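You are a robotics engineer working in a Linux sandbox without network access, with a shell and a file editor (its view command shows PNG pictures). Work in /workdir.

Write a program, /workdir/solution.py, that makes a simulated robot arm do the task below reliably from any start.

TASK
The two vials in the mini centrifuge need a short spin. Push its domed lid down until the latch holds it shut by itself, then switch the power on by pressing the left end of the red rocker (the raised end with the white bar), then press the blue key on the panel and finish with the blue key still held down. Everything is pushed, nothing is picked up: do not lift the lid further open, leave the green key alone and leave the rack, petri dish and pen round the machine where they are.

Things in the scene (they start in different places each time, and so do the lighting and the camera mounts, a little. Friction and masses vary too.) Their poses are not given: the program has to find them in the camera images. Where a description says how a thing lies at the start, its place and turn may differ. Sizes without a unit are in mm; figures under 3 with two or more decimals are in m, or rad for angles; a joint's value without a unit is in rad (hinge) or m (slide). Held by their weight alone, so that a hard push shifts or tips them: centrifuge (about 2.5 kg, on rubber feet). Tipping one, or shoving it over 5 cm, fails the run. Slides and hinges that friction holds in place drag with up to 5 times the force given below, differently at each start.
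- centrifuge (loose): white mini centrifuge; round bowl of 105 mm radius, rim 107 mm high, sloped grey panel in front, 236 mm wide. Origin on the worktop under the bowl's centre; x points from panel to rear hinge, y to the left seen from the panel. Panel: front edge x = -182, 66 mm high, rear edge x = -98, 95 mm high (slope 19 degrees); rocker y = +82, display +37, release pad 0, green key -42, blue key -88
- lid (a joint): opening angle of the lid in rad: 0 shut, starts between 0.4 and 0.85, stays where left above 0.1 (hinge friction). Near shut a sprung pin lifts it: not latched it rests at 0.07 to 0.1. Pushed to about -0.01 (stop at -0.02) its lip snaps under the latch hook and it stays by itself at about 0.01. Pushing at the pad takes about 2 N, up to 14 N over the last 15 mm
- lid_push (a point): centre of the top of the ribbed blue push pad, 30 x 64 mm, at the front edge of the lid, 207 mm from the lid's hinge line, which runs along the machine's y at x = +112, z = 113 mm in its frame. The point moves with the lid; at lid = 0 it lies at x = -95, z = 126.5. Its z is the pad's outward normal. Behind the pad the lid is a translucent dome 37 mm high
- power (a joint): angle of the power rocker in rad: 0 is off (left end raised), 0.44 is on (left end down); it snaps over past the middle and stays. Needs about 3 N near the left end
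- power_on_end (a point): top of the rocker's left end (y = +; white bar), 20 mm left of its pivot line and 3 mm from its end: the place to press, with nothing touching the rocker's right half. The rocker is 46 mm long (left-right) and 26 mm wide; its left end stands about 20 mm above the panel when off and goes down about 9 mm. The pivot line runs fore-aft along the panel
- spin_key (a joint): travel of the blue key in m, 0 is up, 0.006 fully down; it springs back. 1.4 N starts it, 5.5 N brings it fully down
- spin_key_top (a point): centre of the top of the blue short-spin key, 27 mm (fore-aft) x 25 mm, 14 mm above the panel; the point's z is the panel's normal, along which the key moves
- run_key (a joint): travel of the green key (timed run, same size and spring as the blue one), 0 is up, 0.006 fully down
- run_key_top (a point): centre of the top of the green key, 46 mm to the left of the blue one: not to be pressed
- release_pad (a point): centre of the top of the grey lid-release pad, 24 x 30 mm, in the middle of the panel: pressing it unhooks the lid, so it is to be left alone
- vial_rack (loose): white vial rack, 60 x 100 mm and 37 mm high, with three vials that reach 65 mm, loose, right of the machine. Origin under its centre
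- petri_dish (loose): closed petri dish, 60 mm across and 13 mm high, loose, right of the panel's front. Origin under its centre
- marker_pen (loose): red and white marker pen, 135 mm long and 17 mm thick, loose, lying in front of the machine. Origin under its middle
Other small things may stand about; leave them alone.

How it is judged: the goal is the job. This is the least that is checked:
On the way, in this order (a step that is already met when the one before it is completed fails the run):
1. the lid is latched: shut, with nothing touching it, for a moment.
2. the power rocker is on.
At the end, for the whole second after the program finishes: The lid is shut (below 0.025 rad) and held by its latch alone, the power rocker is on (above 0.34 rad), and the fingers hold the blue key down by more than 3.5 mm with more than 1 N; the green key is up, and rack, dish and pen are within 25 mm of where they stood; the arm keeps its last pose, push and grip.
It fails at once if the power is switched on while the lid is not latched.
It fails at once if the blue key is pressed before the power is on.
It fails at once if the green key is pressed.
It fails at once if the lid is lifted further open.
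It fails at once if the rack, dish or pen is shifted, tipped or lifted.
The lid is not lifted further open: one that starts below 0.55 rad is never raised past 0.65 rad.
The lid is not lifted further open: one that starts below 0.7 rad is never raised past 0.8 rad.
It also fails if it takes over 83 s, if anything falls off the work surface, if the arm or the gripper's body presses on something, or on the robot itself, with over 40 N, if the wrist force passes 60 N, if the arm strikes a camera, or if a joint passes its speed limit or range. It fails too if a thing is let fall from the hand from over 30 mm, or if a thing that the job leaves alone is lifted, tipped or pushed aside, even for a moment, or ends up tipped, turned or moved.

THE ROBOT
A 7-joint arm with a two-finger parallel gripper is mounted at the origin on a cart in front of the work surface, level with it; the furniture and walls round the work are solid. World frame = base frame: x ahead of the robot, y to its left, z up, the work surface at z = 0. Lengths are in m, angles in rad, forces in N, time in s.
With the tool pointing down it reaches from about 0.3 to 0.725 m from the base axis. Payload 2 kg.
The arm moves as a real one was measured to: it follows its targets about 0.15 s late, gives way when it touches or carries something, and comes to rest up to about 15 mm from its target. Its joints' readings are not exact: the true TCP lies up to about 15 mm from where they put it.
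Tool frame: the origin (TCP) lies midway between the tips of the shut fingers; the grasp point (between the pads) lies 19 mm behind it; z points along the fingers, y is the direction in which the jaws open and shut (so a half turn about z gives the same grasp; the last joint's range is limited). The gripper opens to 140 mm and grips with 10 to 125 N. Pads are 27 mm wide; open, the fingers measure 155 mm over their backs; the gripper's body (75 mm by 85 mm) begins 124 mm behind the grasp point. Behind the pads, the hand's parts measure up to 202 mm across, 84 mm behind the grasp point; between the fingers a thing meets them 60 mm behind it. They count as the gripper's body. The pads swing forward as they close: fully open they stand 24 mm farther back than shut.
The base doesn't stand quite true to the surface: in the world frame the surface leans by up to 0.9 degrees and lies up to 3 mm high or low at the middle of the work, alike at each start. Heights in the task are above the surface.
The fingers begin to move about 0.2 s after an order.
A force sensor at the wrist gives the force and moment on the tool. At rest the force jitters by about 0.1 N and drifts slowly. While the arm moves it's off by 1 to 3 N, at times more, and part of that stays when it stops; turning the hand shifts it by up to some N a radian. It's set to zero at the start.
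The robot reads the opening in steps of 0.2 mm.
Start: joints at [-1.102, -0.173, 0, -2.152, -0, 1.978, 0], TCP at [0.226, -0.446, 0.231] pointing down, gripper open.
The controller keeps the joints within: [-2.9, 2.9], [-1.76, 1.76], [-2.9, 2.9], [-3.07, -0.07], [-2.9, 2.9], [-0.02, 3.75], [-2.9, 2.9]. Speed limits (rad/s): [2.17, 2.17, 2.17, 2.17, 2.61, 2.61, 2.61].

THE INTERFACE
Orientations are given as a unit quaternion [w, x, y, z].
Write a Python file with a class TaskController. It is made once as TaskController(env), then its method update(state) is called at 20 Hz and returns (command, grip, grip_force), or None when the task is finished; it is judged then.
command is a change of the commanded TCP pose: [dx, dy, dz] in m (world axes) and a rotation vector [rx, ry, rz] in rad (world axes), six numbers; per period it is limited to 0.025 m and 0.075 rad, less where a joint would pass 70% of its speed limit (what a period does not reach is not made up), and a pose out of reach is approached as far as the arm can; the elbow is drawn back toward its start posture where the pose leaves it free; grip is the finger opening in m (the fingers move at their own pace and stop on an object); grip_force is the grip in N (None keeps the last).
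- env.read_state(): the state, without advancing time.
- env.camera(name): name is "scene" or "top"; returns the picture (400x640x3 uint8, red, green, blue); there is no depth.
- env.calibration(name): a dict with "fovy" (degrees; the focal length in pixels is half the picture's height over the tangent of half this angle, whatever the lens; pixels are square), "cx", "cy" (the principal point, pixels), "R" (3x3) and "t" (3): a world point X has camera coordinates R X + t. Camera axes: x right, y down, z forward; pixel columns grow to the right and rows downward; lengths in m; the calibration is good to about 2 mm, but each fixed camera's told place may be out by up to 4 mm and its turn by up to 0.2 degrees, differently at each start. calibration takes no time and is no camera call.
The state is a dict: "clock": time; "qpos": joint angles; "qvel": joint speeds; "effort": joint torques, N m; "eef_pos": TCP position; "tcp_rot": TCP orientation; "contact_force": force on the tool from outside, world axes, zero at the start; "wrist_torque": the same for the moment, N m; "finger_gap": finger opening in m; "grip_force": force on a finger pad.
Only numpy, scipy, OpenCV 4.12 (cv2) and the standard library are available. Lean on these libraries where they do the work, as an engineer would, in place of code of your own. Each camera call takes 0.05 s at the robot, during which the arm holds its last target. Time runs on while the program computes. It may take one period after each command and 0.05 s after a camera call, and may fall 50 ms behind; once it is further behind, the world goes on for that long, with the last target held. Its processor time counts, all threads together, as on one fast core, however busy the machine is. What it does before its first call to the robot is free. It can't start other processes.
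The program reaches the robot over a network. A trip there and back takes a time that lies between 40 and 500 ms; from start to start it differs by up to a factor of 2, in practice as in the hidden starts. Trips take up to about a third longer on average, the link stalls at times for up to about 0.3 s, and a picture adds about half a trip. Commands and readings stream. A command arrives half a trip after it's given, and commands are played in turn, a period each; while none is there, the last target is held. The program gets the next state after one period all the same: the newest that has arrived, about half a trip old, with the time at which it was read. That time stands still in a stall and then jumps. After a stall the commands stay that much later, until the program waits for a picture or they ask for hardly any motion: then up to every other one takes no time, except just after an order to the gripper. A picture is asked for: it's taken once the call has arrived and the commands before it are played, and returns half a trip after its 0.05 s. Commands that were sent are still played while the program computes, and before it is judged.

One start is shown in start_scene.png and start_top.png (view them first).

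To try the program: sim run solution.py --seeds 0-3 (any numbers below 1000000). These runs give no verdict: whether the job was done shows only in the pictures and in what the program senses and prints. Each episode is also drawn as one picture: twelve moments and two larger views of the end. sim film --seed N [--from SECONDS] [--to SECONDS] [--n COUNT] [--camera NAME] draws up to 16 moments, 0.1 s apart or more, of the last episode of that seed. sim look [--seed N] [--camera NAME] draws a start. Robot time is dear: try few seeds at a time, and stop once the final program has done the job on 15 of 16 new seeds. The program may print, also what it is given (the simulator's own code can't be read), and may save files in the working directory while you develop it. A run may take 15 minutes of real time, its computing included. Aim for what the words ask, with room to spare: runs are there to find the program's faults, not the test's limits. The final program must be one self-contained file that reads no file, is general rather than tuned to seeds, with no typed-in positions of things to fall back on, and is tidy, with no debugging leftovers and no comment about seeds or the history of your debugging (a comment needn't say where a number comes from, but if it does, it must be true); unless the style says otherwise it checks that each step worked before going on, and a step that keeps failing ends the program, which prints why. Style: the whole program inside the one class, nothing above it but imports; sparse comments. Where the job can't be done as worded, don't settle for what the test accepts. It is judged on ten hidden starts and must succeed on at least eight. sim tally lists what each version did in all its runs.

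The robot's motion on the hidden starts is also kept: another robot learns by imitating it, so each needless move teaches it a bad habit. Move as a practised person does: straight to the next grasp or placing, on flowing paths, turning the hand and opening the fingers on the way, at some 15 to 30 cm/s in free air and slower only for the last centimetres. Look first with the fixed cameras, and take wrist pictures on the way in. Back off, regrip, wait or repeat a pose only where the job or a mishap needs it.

View /workdir/start_scene.png

View /workdir/start_top.png

```bash
cd /workdir; ls -la; sim --help; sim run --help; sim look --help; sim film --help; nproc; python3 -c "import cv2,scipy,numpy;print(cv2.__version__,scipy.__version__,numpy.__version__)"; python3 -c "import matplotlib"
```

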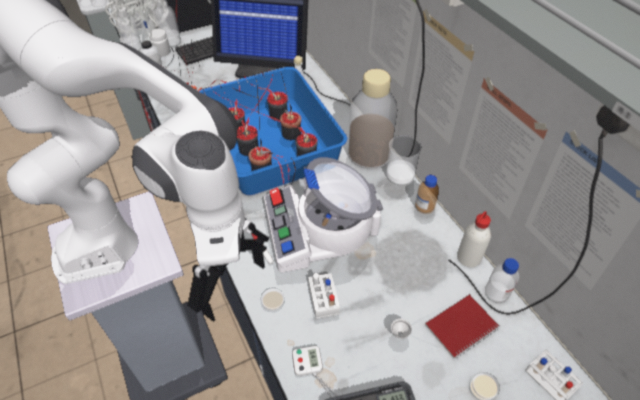

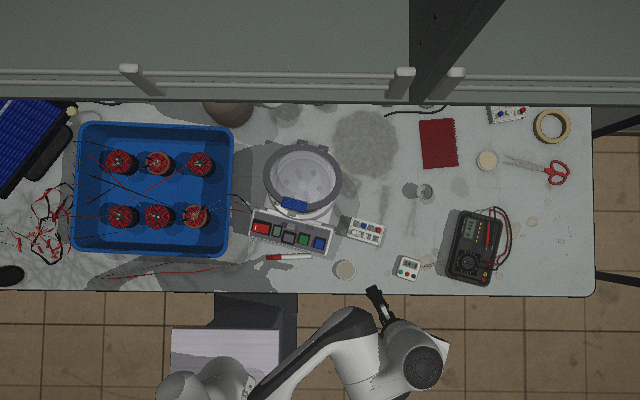

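```text
total 792
drwxr-xr-x  3 agent agent   4096 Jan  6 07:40 .
drwxr-xr-x 23 root  root    4096 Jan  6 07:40 ..
drwxr-xr-x  2 agent agent   4096 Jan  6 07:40 pics
-rw-r--r--  1 agent agent 359103 Jan  1  1970 start_scene.png
-rw-r--r--  1 agent agent 436942 Jan  1  1970 start_top.png
usage: sim [-h] {run,look,film,tally} ...

positional arguments:
  {run,look,film,tally}

options:
  -h, --help            show this help message and exit
usage: sim run [-h] [--seeds SEEDS] [--film] program

positional arguments:
  program

options:
  -h, --help     show this help message and exit
  --seeds SEEDS
  --film
usage: sim look [-h] [--seed SEED] [--camera CAMERA]

options:
  -h, --help       show this help message and exit
  --seed SEED
  --camera CAMERA
usage: sim film [-h] [--seed SEED] [--from START] [--to STOP] [--n N]
                [--camera CAMERA]

options:
  -h, --help       show this help message and exit
  --seed SEED
  --from START
  --to STOP
  --n N
  --camera CAMERA
4
4.12.0 1.16.1 2.3.5
Traceback (most recent call last):
  File "<string>", line 1, in <module>
    import matplotlib
ModuleNotFoundError: No module named 'matplotlib'
```

```bash
cd /workdir; mkdir -p dev; cat > dev/snap.py <<'E'
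import numpy as np, cv2, pickle, time, os
class TaskController:
    def __init__(s, env):
        s.env=env
        d={}
        d['s0']=env.read_state()
        for n in ('scene','top'):
            d[n]=env.camera(n); d[n+'_cal']=env.calibration(n)
            print(n, d[n+'_cal'], env.read_state()['clock'])
        print(d['s0'])
        k=len([f for f in os.listdir('/workdir/dev') if f.startswith('snap_')])
        pickle.dump(d,open('/workdir/dev/snap_%d.pkl'%int(time.time()*1000),'wb'))
    def update(s,st):
        return None
E
sim run dev/snap.py --seeds 0-1; ls dev pics; sim look --seed 2 --camera top
```

```text
seed 0: ran (2.2 s)
  peaks (forces smoothed over 0.04 s; joint_speed as a share of its limit): {'wrist_N': 0.05, 'joint_speed': 0.0}
  printed:
    scene {'fovy': 42.83673208461389, 'cx': 321.62386299550184, 'cy': 200.85648221299837, 'R': array([[ 0.89084391, -0.45391939, -0.0188233 ],
           [-0.35298195, -0.66547512, -0.65768276],
           [ 0.28600851,  0.59253697, -0.75305981]]), 't': array([-0.57158167,  0.1081158 ,  1.42871678])} 0.3083
    top {'fovy': 44.21333282991793, 'cx': 321.4602913620205, 'cy': 195.60127430957164, 'R': array([[ 0.00412442, -0.9999769 , -0.0054035 ],
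           [-0.99829497, -0.00380274, -0.05824689],
           [ 0.058225  ,  0.00563452, -0.99828758]]), 't': array([-0.2476498 ,  0.54025435,  1.45688883])} 0.75
    {'clock': 0.0, 'qpos': array([-1.10200382e+00, -1.74225775e-01,  2.82151237e-05, -2.15447230e+00,
           -1.27201175e-07,  1.97844584e+00,  7.05898493e-06]), 'qvel': array([-0.00273644, -0.00145012, -0.00219969, -0.00041956,  0.00098889,
            0.003723  ,  0.00056699]), 'effort': array([ -0.26935577, -25.67954581,  -0.42159493,  24.35144228,
             0.64932713,   2.67001023,   0.04761015]), 'eef_pos': array([ 0.22543949, -0.44510917,  0.23030142]), 'tcp_rot': array([-4.69218295e-04,  8.52005502e-01, -5.23532056e-01, -7.68409017e-04]), 'contact_force': array([0., 0., 0.]), 'wrist_torque': array([-0.00279954, -0.00181085, -0.00421096]), 'grip_force': 0.0, 'finger_gap': 0.14}
seed 1: ran (2.38 s)
  peaks (forces smoothed over 0.04 s; joint_speed as a share of its limit): {'wrist_N': 0.05, 'joint_speed': 0.0}
  printed:
    scene {'fovy': 42.83673208461389, 'cx': 321.62386299550184, 'cy': 200.85648221299837, 'R': array([[ 8.91651401e-01, -4.52722084e-01,  7.02608167e-04],
           [-3.38855968e-01, -6.68415829e-01, -6.62115483e-01],
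           [ 3.00223936e-01,  5.90138115e-01, -7.49401490e-01]]), 't': array([-0.59822316,  0.12838591,  1.40863612])} 0.3917
    top {'fovy': 44.21333282991793, 'cx': 321.4602913620205, 'cy': 195.60127430957164, 'R': array([[-1.94118478e-02, -9.99811560e-01,  1.55224259e-04],
           [-9.99250904e-01,  1.93957633e-02, -3.34878419e-02],
           [ 3.34785208e-02, -8.05168871e-04, -9.99439113e-01]]), 't': array([-0.2565168 ,  0.51221079,  1.46519092])} 0.8583
    {'clock': 0.0, 'qpos': array([-1.10199927e+00, -1.74221605e-01,  2.18699436e-05, -2.15447683e+00,
            1.15807755e-06,  1.97845788e+00, -1.93414000e-06]), 'qvel': array([-0.0023475 , -0.00046236,  0.00287475,  0.00188138,  0.00132275,
            0.00170411,  0.00132899]), 'effort': array([ -0.2642071 , -25.64123483,  -0.40317744,  24.39704722,
             0.68345408,   2.68472434,   0.0470103 ]), 'eef_pos': array([ 0.22544   , -0.445111  ,  0.23029825]), 'tcp_rot': array([-4.69320215e-04,  8.52007279e-01, -5.23529167e-01, -7.66388653e-04]), 'contact_force': array([0., 0., 0.]), 'wrist_torque': array([ 0.00415542, -0.0095074 ,  0.00281286]), 'grip_force': 0.0, 'finger_gap': 0.14}
2 run
dev:
snap.py
snap_1799221304952.pkl
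snap_1799221304976.pkl

pics:
picture: /workdir/pics/look_1.png
```

```bash
cd /workdir; sed -i '/print(/d' dev/snap.py; sim run dev/snap.py --seeds 2-11 | grep -c ran; cat > dev/mont.py <<'E'
import pickle,glob,cv2,numpy as np
fs=sorted(glob.glob('/workdir/dev/snap_*.pkl'))
for n in ('top','scene'):
    T=[]
    for f in fs:
        d=pickle.load(open(f,'rb')); c=d[n+'_cal']
        X=c['R']@np.array([.45,-.2,.08])+c['t']; fo=200/np.tan(np.radians(c['fovy']/2))
        u,v=int(X[0]/X[2]*fo+c['cx']),int(X[1]/X[2]*fo+c['cy'])
        T.append(cv2.resize(d[n][v-80:v+80,u-80:u+80,::-1],None,fx=3,fy=3,interpolation=cv2.INTER_CUBIC))
        if n=='top': print(f, -c['R'].T@c['t'], -d['scene_cal']['R'].T@d['scene_cal']['t'])
    cv2.imwrite('/workdir/dev/m_%s.png'%n,np.vstack([np.hstack(T[i:i+4]) for i in range(0,12,4)]))
E
python3 dev/mont.py
```

View /workdir/dev/m_top.png

View /workdir/dev/m_scene.png

```text
10
/workdir/dev/snap_1799221304952.pkl [ 0.45552725 -0.2537985   1.48452399] [ 0.13872782 -1.03407113  1.13625602]
/workdir/dev/snap_1799221304976.pkl [ 0.45779521 -0.26522346  1.48156177] [ 0.15400457 -1.01630353  1.14106062]
/workdir/dev/snap_1799221327272.pkl [ 0.44214903 -0.2719785   1.50805279] [ 0.13463826 -1.03605685  1.14679224]
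/workdir/dev/snap_1799221328983.pkl [ 0.4576607  -0.27249665  1.50348401] [ 0.1435145  -1.02486186  1.15104551]
/workdir/dev/snap_1799221329112.pkl [ 0.43319957 -0.26636815  1.50829472] [ 0.14466247 -1.00769117  1.13857765]
/workdir/dev/snap_1799221329366.pkl [ 0.45959083 -0.26670857  1.47903422] [ 0.15015546 -1.01351509  1.16092271]
/workdir/dev/snap_1799221333082.pkl [ 0.44186756 -0.28558702  1.50768074] [ 0.1558234  -1.00806424  1.16217976]
/workdir/dev/snap_1799221336106.pkl [ 0.432178   -0.25888965  1.49823353] [ 0.12257185 -1.01595747  1.15777732]
/workdir/dev/snap_1799221336152.pkl [ 0.42955994 -0.2722458   1.50420434] [ 0.1364788  -1.00299259  1.13798284]
/workdir/dev/snap_1799221336310.pkl [ 0.4596413  -0.25521441  1.47784684] [ 0.12534389 -1.02904126  1.1344201 ]
/workdir/dev/snap_1799221339426.pkl [ 0.44564054 -0.2689202   1.51141935] [ 0.12559359 -1.01472571  1.13572365]
/workdir/dev/snap_1799221341402.pkl [ 0.43539301 -0.26759591  1.47851795] [ 0.12625621 -1.01102645  1.15878485]
```

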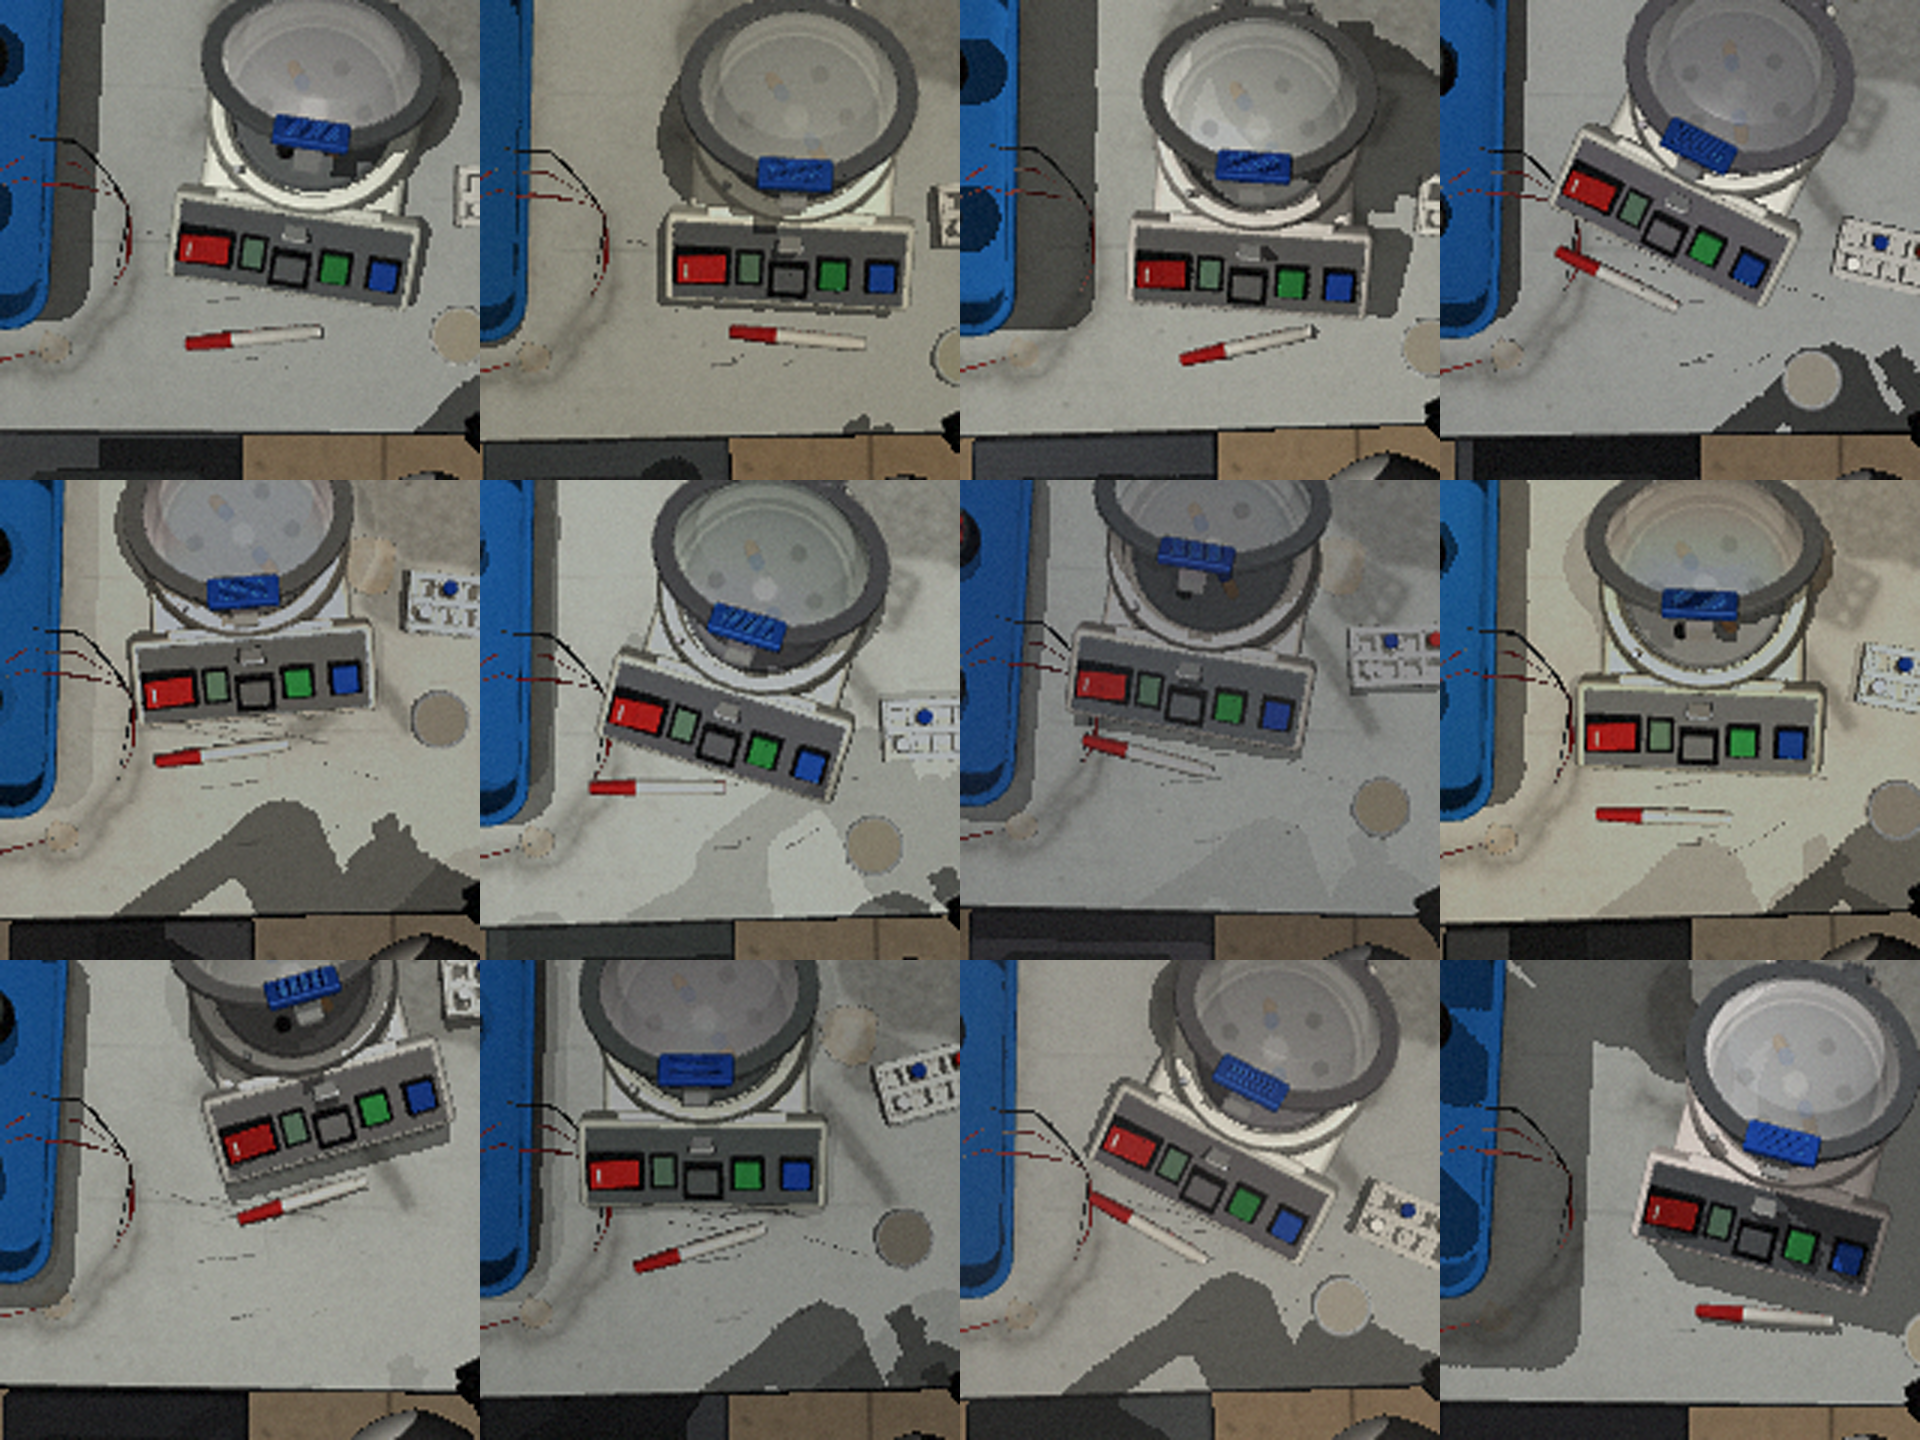

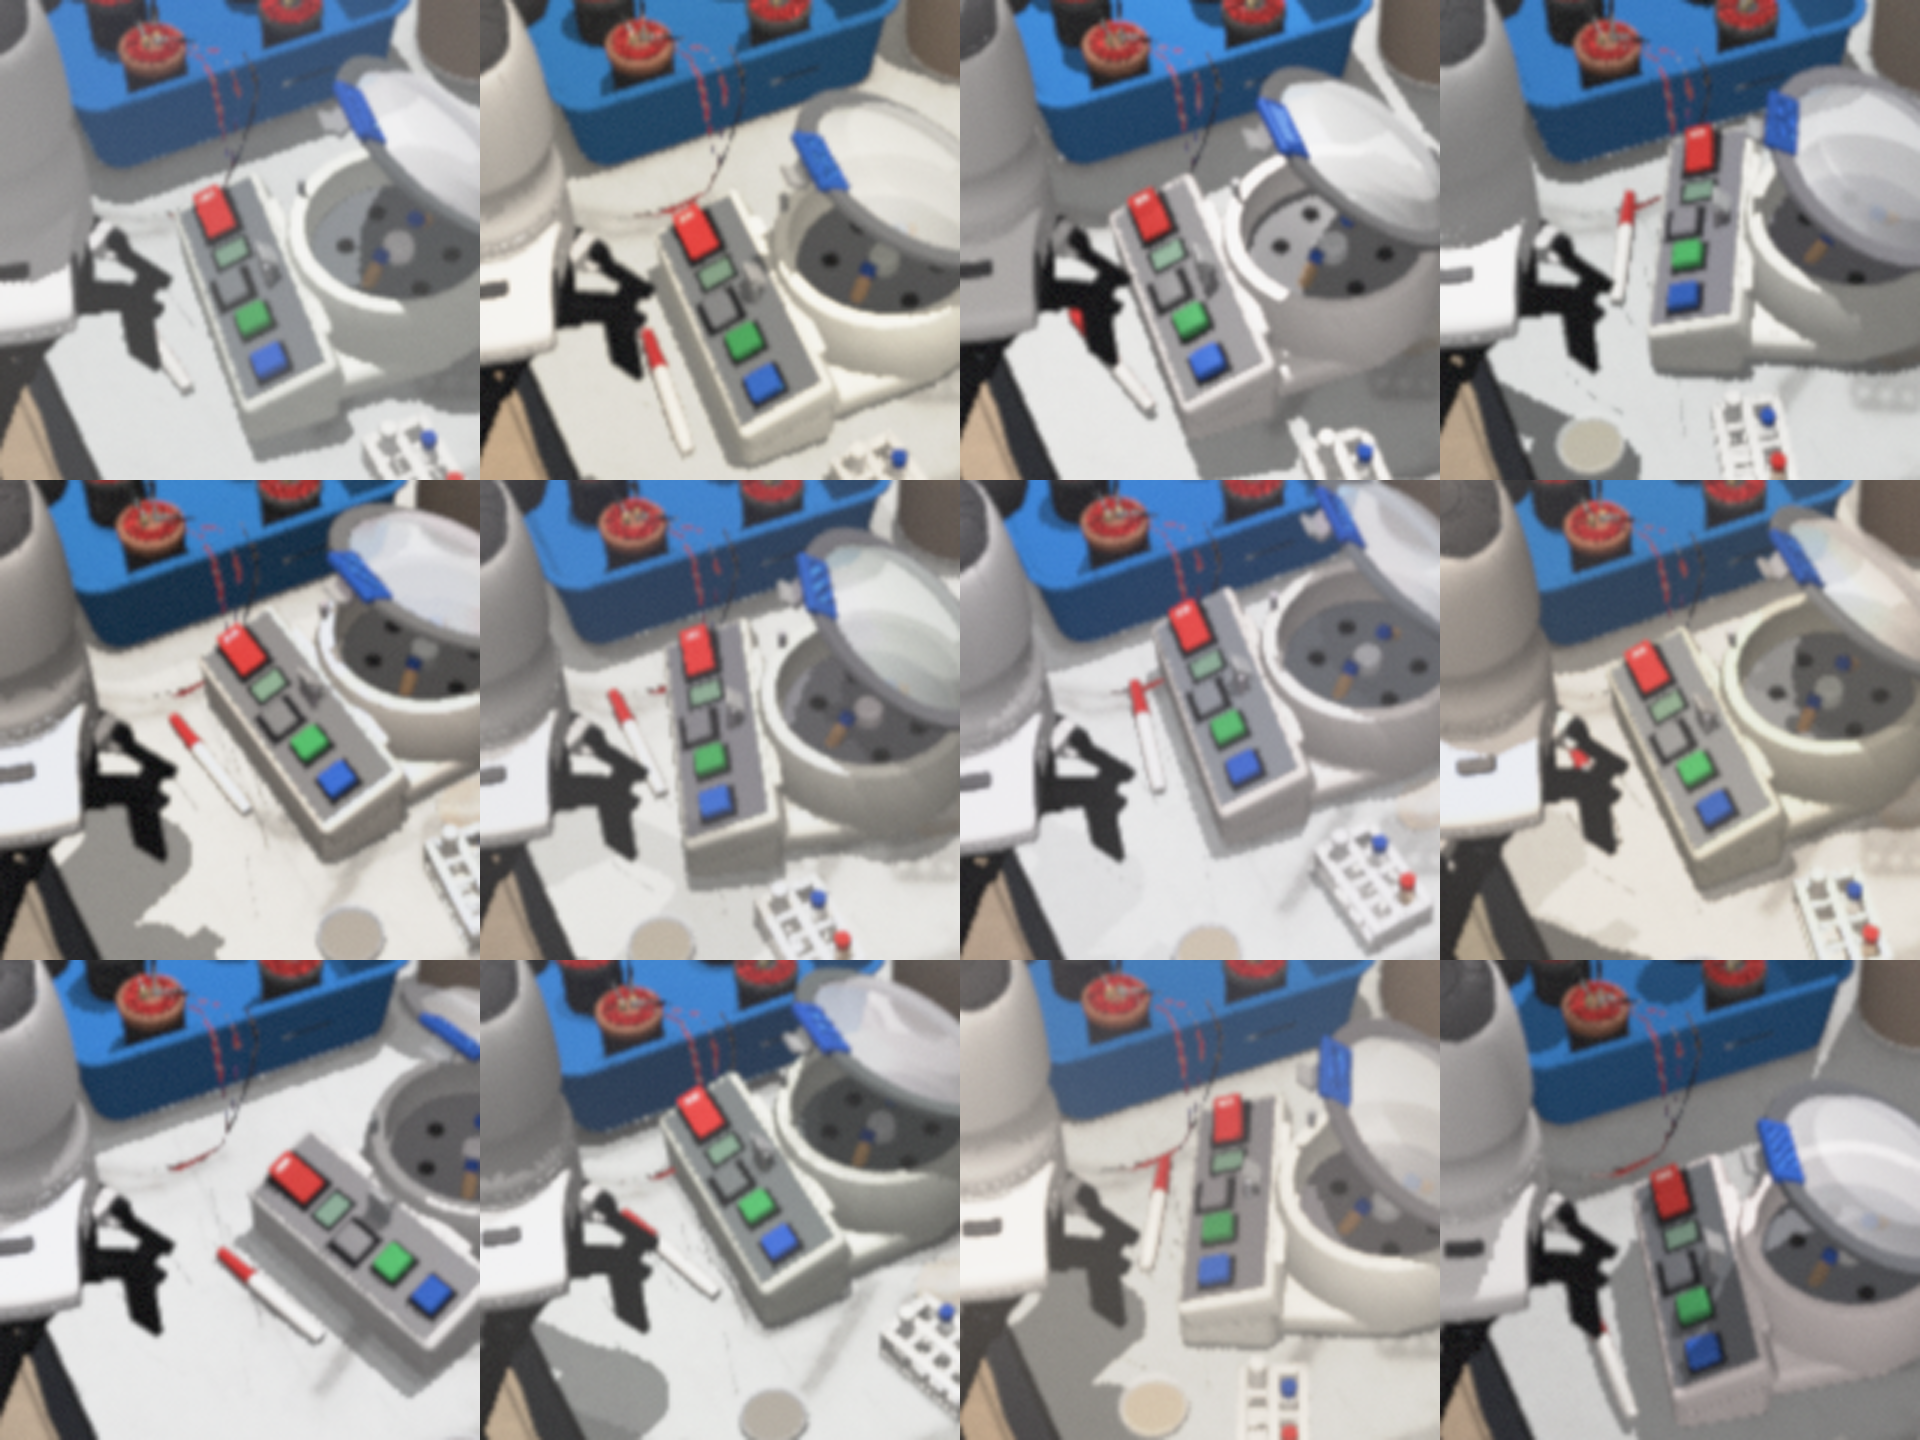

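```bash
cd /workdir; cat > dev/tri.py <<'E'
import pickle,glob,cv2,numpy as np
np.set_printoptions(precision=1,suppress=True,linewidth=200)
fs=sorted(glob.glob('/workdir/dev/snap_*.pkl'))
def P(c):
    f=200/np.tan(np.radians(c['fovy']/2)); return np.array([[f,0,c['cx']],[0,f,c['cy']],[0,0,1]])@np.c_[c['R'],c['t']]
def proj(p,X): h=p@np.r_[X,1]; return h[:2]/h[2]
def back(p,uv,z):
    A=np.c_[p[:,:2],p[:,2]*z+p[:,3]]; h=np.linalg.solve(A,np.r_[uv,1]); return np.r_[h[:2]/h[2],z]
def blobs(im,lo,hi,s):
    h=cv2.cvtColor(im,cv2.COLOR_RGB2HSV); H=(h[...,0].astype(int)-lo)%180
    m=((H<=(hi-lo)%180)&(h[...,1]>s)&(h[...,2]>45)).astype(np.uint8)
    n,l,st,c=cv2.connectedComponentsWithStats(m,connectivity=4)
    return [(c[i],st[i,4]) for i in range(1,n) if 25<st[i,4]<600]
if __name__=='__main__':
  for f in fs:
    d=pickle.load(open(f,'rb')); Ps={n:P(d[n+'_cal']) for n in('top','scene')}
    B={n:dict(r=blobs(d[n],170,8,120),g=blobs(d[n],50,80,100),b=blobs(d[n],108,125,120)) for n in Ps}
    out={}
    for k in 'rgb':
        for c,a in B['top'][k]:
            for c2,a2 in B['scene'][k]:
                X=cv2.triangulatePoints(Ps['top'],Ps['scene'],c.reshape(2,1),c2.reshape(2,1)).ravel(); X=X[:3]/X[3]
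                e=np.linalg.norm(proj(Ps['top'],X)-c)
                if e<4 and .06<X[2]<.3 and -.4<X[1]<-.05 and .3<X[0]<.7: out.setdefault(k,[]).append((X*1e3,a,a2,round(e,1)))
    try:
        r=max(out['r'],key=lambda o:o[1]);g=out['g'][0];bs=sorted(out['b'],key=lambda o:o[0][2]);b=bs[0];p=bs[-1]
        y=(r[0]-b[0])[:2];L=np.linalg.norm(y);y/=L;x=np.array([y[1],-y[0]]);R=np.array([[*x,0],[*y,0],[0,0,1]])
        q=R@(p[0]-g[0]); a=np.arcsin((p[0][2]-g[0][2]+90-113)/207.4)
        print(g[0],'yaw %.1f L %.1f'%(np.degrees(np.arctan2(x[1],x[0])),L),R@(r[0]-g[0]),R@(b[0]-g[0]),q,'a %.2f keyx %.1f'%(a-.065,112-207.4*np.cos(a)-q[0]),r[1:],g[1:],b[1:],p[1:])
    except Exception as e: print(e,out)
E
python3 dev/tri.py | sed 's/np.int32//g;s/np.float64//g'; python3 -c "
import cv2,pickle,glob,numpy as np
d=pickle.load(open(sorted(glob.glob('dev/snap_*'))[0],'rb'))
cv2.imwrite('dev/a.png',cv2.resize(np.vstack([d['top'],d['scene']])[...,::-1],None,fx=2,fy=2,interpolation=cv2.INTER_CUBIC))"
```

View /workdir/dev/a.png

```text
[ 422.  -286.7   90.2] yaw -8.9 L 169.8 [  0.6 123.6  -1.2] [  0.6 -46.1  -2.1] [109.6  41.8 175.3] a 0.76 keyx -138.5 ((145), (121), (0.6)) ((79), (60), (0.8)) ((83), (76), (0.8)) ((249), (147), (1.3))
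[ 418.6 -304.7   82.1] yaw -4.5 L 169.9 [  0.3 123.6   4.7] [  0.3 -46.3  -0.4] [ 87.5  41.1 146.9] a 0.57 keyx -141.9 ((141), (179), (1.1)) ((79), (102), (1.2)) ((81), (110), (1.1)) ((261), (170), (0.9))
[ 406.2 -281.2   85.1] yaw -5.8 L 170.8 [  0.3 124.3   3.3] [  0.3 -46.4   0.8] [ 98.7  41.1 167.4] a 0.70 keyx -135.6 ((139), (147), (0.8)) ((75), (85), (0.9)) ((78), (100), (1.0)) ((239), (157), (1.6))
[ 445.6 -221.3   88.3] yaw -27.4 L 170.6 [  0.2 124.4   3.2] [  0.2 -46.2  -1.1] [ 78.9  41.7 134. ] a 0.50 keyx -142.1 ((141), (137), (0.2)) ((80), (83), (0.1)) ((75), (86), (0.0)) ((255), (186), (0.4))
[ 488.5 -253.9   86.1] yaw 3.1 L 170.0 [  0.6 124.1  -0.2] [  0.6 -45.9  -0.8] [ 76.5  42.5 131.7] a 0.49 keyx -141.2 ((137), (152), (0.4)) ((77), (92), (0.3)) ((75), (100), (0.4)) ((237), (172), (0.3))
[ 420.6 -237.8   86.4] yaw -18.4 L 169.6 [  0.6 123.6   3.8] [  0.6 -46.   -0.9] [100.2  40.5 165.8] a 0.69 keyx -138.6 ((141), (136), (0.0)) ((79), (63), (0.0)) ((81), (78), (0.1)) ((242), (167), (0.4))
[ 463.9 -225.    92.9] yaw -8.7 L 169.5 [  0.4 123.5   3.1] [  0.4 -45.9  -0.7] [116.7  40.4 186.5] a 0.84 keyx -132.3 ((136), (145), (0.1)) ((76), (67), (0.0)) ((74), (78), (0.0)) ((229), (138), (0.6))
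[ 431.7 -258.5   90.3] yaw -4.5 L 170.7 [  0.2 124.8   0.3] [  0.2 -45.9   0.4] [111.   41.6 180. ] a 0.79 keyx -134.5 ((142), (139), (1.0)) ((73), (70), (0.8)) ((71), (73), (1.0)) ((219), (119), (0.2))
[ 537.4 -324.3   86.8] yaw 15.6 L 169.3 [  0.3 122.9   2.2] [  0.3 -46.5   0.6] [103.5  42.5 171.7] a 0.73 keyx -136.1 ((132), (161), (0.9)) ((74), (95), (1.3)) ((74), (105), (1.3)) ((206), (111), (1.6))
[ 472.9 -223.6   86. ] yaw -1.6 L 170.1 [  0.1 124.3   3.6] [  0.1 -45.8  -1.3] [ 85.6  42.1 147. ] a 0.58 keyx -139.8 ((143), (146), (0.4)) ((78), (75), (0.6)) ((85), (84), (0.6)) ((272), (157), (1.3))
'g' {'r': [(array([ 506.7, -132.8,   93.2]), (140), (109), (0.3))], 'b': [(array([ 550.1, -252.3,  252.4]), (239), (172), (0.0)), (array([ 424.7, -281.1,   91.7]), (78), (59), (0.2))]}
[ 409.9 -311.6   84.4] yaw -14.3 L 170.7 [ -0.4 124.2   1.1] [ -0.4 -46.5  -1.1] [ 80.9  41.9 136.1] a 0.51 keyx -142.7 ((146), (157), (0.2)) ((82), (106), (0.2)) ((81), (114), (0.2)) ((270), (201), (0.1))
```

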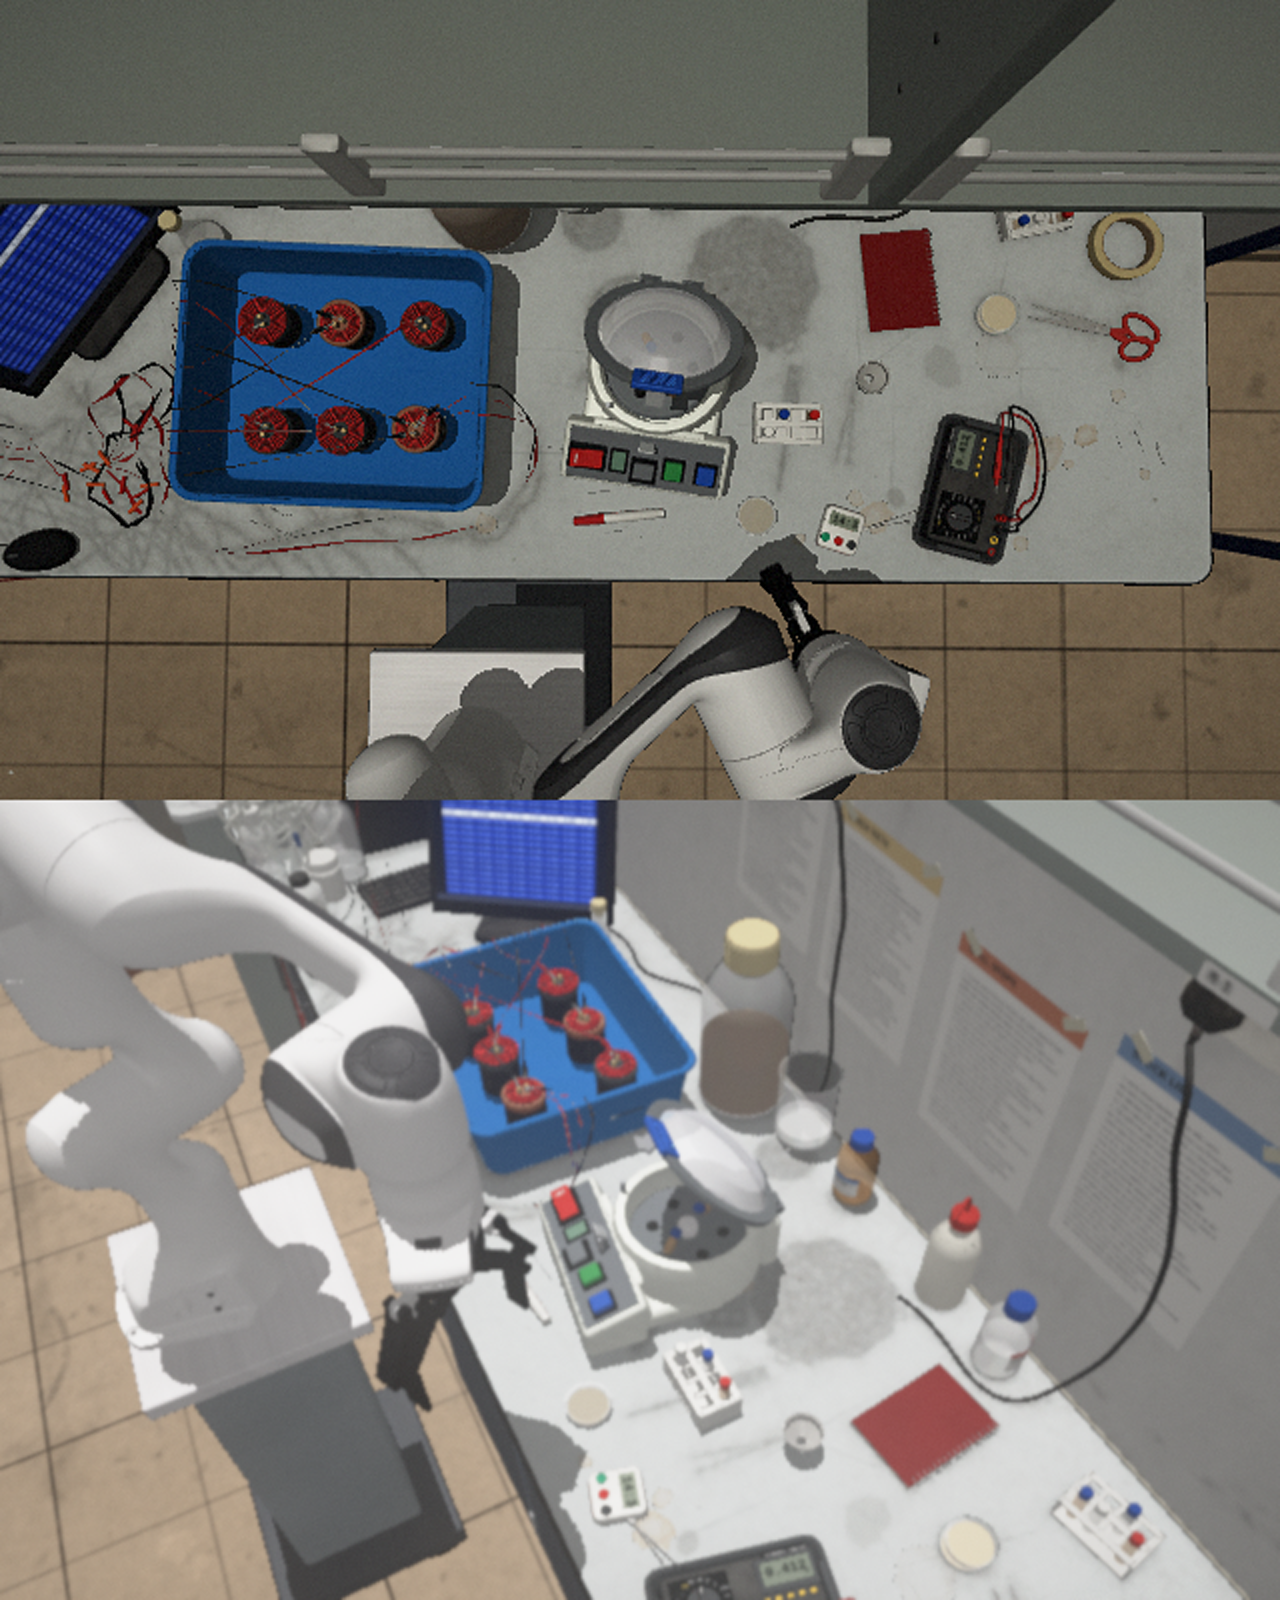

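```bash
cd /workdir/dev; cat > rect.py <<'E'
from tri import *
acc=[]
for f in fs:
    d=pickle.load(open(f,'rb')); p=P(d['top_cal']); im=d['top']
    g=[back(p,c,.091) for c,a in blobs(im,50,80,100)]; g=[x for x in g if -.4<x[1]<-.1 and x[0]>.3][0]
    b=min([back(p,c,.091) for c,a in blobs(im,108,125,120)],key=lambda x:np.linalg.norm(x-g))
    r=min([back(p,c,.091) for c,a in blobs(im,170,8,120) if a>110],key=lambda x:np.linalg.norm(x-(g+(g-b)*2.7)))
    y=(r-b)/np.linalg.norm(r-b); x=np.cross(y,[0,0,1]); o=g+.147*x+.042*y; o[2]=0
    X,Y=np.meshgrid(np.arange(-60,-210,-.2),np.arange(140,-140,-.2),indexing='ij'); Z=66+(X+182)*29/84
    W=o+(X[...,None]*x+Y[...,None]*y+Z[...,None]*np.array([0,0,1]))/1e3
    h=W@p[:,:3].T+p[:,3]; acc.append(cv2.remap(im,(h[...,0]/h[...,2]).astype('f'),(h[...,1]/h[...,2]).astype('f'),cv2.INTER_CUBIC))
m=np.clip(np.mean(acc,0)*1.4,0,255).astype('uint8')[...,::-1].copy()
for x in(-98,-182,-147): cv2.line(m,(0,(-60-x)*5),(1400,(-60-x)*5),(0,255,255))
for y in(118,-118,82,-88,-42): cv2.line(m,((140-y)*5,0),((140-y)*5,750),(0,255,255))
cv2.imwrite('a.png',m)
d=pickle.load(open(fs[0],'rb'))
for z in (.5,.6,.7,.8): print(z,back(P(d['top_cal']),(320,103),z)*1e3,back(P(d['scene_cal']),(500,45),z)*1e3)
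E
python3 rect.py
```

View /workdir/dev/a.png

```text
0.5 [ 700.8 -244.5  500. ] [ 942.4 -308.3  500. ]
0.6 [ 675.9 -245.5  600. ] [ 816.1 -422.4  600. ]
0.7 [ 651.  -246.4  700. ] [ 689.8 -536.5  700. ]
0.8 [ 626.1 -247.3  800. ] [ 563.5 -650.5  800. ]
```

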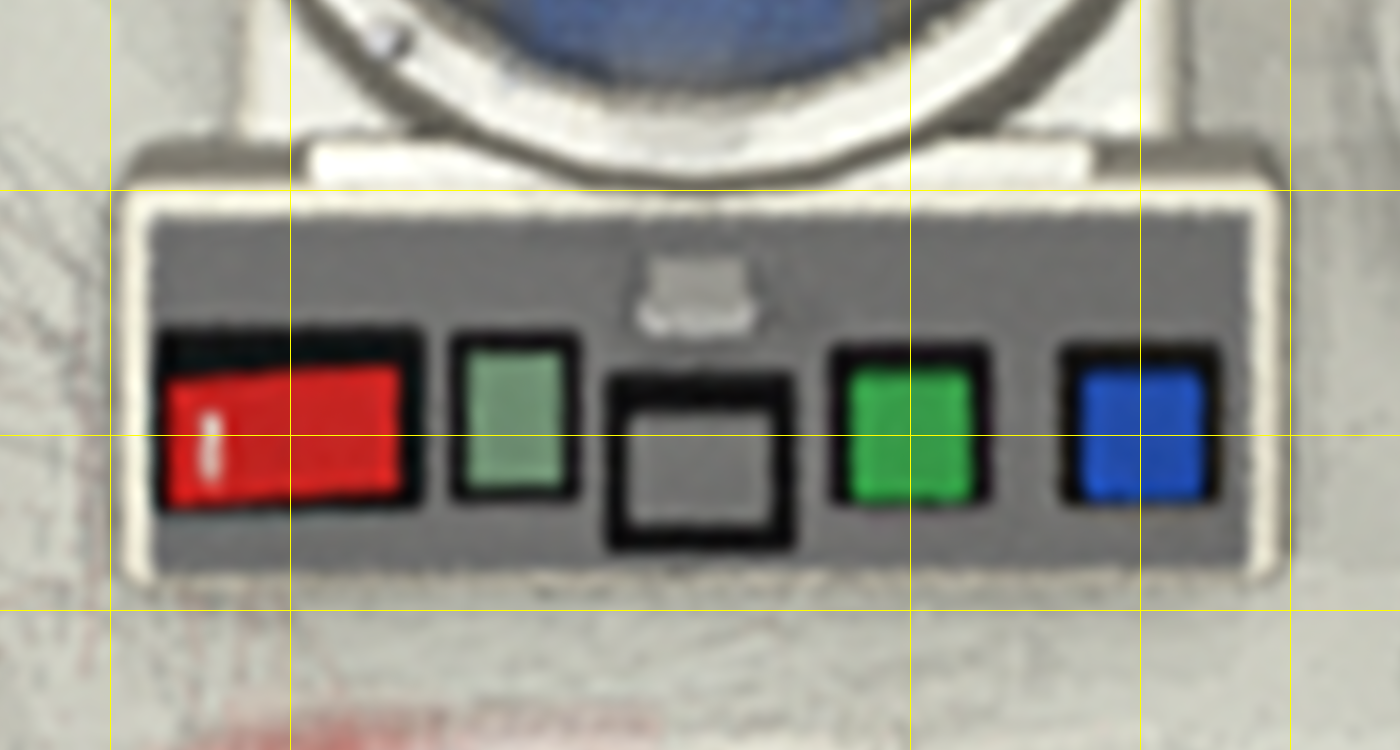

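```bash
cd /workdir/dev; cat > ex1.py <<'E'
import numpy as np, cv2, pickle, time
from scipy.spatial.transform import Rotation as Rot
from scipy.interpolate import CubicSpline
def P(c):
    f=200/np.tan(np.radians(c['fovy']/2)); return np.array([[f,0,c['cx']],[0,f,c['cy']],[0,0,1]])@np.c_[c['R'],c['t']]
def proj(p,X): h=p@np.r_[X,1]; return h[:2]/h[2]
def back(p,uv,z):
    A=np.c_[p[:,:2],p[:,2]*z+p[:,3]]; h=np.linalg.solve(A,np.r_[uv,1]); return np.r_[h[:2]/h[2],z]
def blobs(im,lo,hi,s):
    h=cv2.cvtColor(im,cv2.COLOR_RGB2HSV); H=(h[...,0].astype(int)-lo)%180
    m=((H<=(hi-lo)%180)&(h[...,1]>s)&(h[...,2]>45)).astype(np.uint8)
    n,l,st,c=cv2.connectedComponentsWithStats(m,connectivity=4)
    return [(c[i],st[i,4]) for i in range(1,n) if 25<st[i,4]<600]
class TaskController:
    def __init__(s,env):
        s.env=env; s.log=[]; s.pics=[]; s.st=env.read_state(); s.p=s.st['eef_pos'].copy(); s.R=Rot.from_quat(s.st['tcp_rot'],scalar_first=True); s.g=s.run(); s.tag=''
    def update(s,st):
        s.st=st
        try: p,R=next(s.g)
        except StopIteration:
            pickle.dump(dict(log=s.log,pics=s.pics,cal={n:s.env.calibration(n) for n in('top','scene')},o=s.o,M=s.M),open('/workdir/dev/ex_%d.pkl'%(time.time()*1000),'wb')); return None
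        c=np.r_[p-s.p,(R*s.R.inv()).as_rotvec()]; s.p=p.copy(); s.R=R
        s.log.append((s.tag,st,p.copy(),R.as_quat()))
        return c,0.0,60
    def snap(s):
        d={n:s.env.camera(n) for n in('top','scene')}; d['st']=s.env.read_state(); d['tag']=s.tag; s.pics.append(d); return d
    def move(s,pts,T,R=None):
        pts=np.array([s.p,*pts]); u=np.r_[0,np.cumsum(np.linalg.norm(np.diff(pts,axis=0),axis=1))]; c=CubicSpline(u/u[-1],pts,bc_type='natural')
        R0=s.R; w=((R or R0)*R0.inv()).as_rotvec() if R is None else (R*R0.inv()).as_rotvec()
        n=int(T*20)
        for i in range(1,n+1):
            t=i/n; t=t*t*(3-2*t); yield c(t),Rot.from_rotvec(w*t)*R0
    def hold(s,T):
        for i in range(int(T*20)): yield s.p,s.R
    def push(s,d,v,F,L):
        f0=s.st['contact_force'].copy()
        for i in range(int(L/v*20)):
            if -(s.st['contact_force']-f0)@d>F: break
            yield s.p+d*v/20,s.R
    def run(s):
        d=s.snap(); p=P(s.env.calibration('top')); im=d['top']
        g=[back(p,c,.091) for c,a in blobs(im,50,80,100)]; g=[x for x in g if -.4<x[1]<-.1 and x[0]>.3][0]
        b=min([back(p,c,.091) for c,a in blobs(im,108,125,120)],key=lambda x:np.linalg.norm(x-g))
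        r=min([back(p,c,.091) for c,a in blobs(im,170,8,120) if a>110],key=lambda x:np.linalg.norm(x-(g+(g-b)*2.7)))
        y=(r-b)/np.linalg.norm(r-b); x=np.cross(y,[0,0,1]); o=g+.146*x+.042*y; o[2]=0; M=np.c_[x,y,[0,0,1]]; s.o=o; s.M=M
        W=lambda *v:o+M@np.array(v)
        lid=lambda a,r=.207,h=.0135:W(.112-r*np.cos(a)+h*np.sin(a),0,.113+r*np.sin(a)+h*np.cos(a))
        p2=P(s.env.calibration('scene'))
        e,a=min((min(np.linalg.norm(proj(p,lid(a,.209,.011))-c) for c,_ in blobs(im,108,125,120))+min(np.linalg.norm(proj(p2,lid(a,.209,.011))-c) for c,_ in blobs(d['scene'],108,125,120)),a) for a in np.arange(.35,.9,.02))
        print(o,a,e)
        t=np.radians(19); R=Rot.from_matrix(M)*Rot.from_euler('y',-t)*Rot.from_euler('x',np.pi); ax=R.apply([0,0,1]); ed=R.apply([.0135,0,0])
        s.tag='go'; A=lid(a+.2,.2)+ed
        yield from s.move([(s.p+A)/2+[0,0,.05],A],2.5,R); yield from s.hold(1); s.snap()
        s.tag='arc'; yield from s.move([lid(q,.2)+ed for q in np.linspace(a+.2,.1,8)[1:]],2); yield from s.hold(.5)
        s.tag='latch'; yield from s.push(np.array([0,0,-1.]),.02,20,.07); yield from s.hold(.7); s.snap()
        s.tag='up'; yield from s.move([s.p+[0,0,.06]],1.5); yield from s.hold(.6); s.snap()
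        s.tag='torock'; K=W(-.148,.102,.098); yield from s.move([K-ax*.04],1.2); yield from s.hold(1); s.snap()
        s.tag='rock'; yield from s.push(ax,.02,8,.07); yield from s.hold(.7); s.snap()
        s.tag='up2'; yield from s.move([K-ax*.04],.8); yield from s.hold(.6); s.snap()
        s.tag='tokey'; K=W(-.146,-.088,.093); yield from s.move([K-ax*.04],1.2); yield from s.hold(1); s.snap()
        s.tag='key'; yield from s.push(ax,.02,8,.07); yield from s.hold(1); s.snap()
E
cd ..; sim run dev/ex1.py --seeds 0-1; ls pics
```

```text
seed 0: ran (34.43 s, 0.2 s of it while the program computed)
  peaks (forces smoothed over 0.04 s; joint_speed as a share of its limit): {'wrist_N': 29.31, 'joint_speed': 0.22}
  printed:
    [ 0.57488106 -0.26800792  0.        ] 0.7300000000000003 2.9423472872939995
seed 1: ran (37.38 s, 0.21 s of it while the program computed)
  peaks (forces smoothed over 0.04 s; joint_speed as a share of its limit): {'wrist_N': 35.7, 'joint_speed': 0.23}
  printed:
    [ 0.56450814 -0.27257403  0.        ] 0.5700000000000002 3.6530868596121553
seed 0 drawn, picture: /workdir/pics/film_14_0.png
seed 1 drawn, picture: /workdir/pics/film_14_1.png
2 run
film_14_0.png
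film_14_1.png
look_1.png
```

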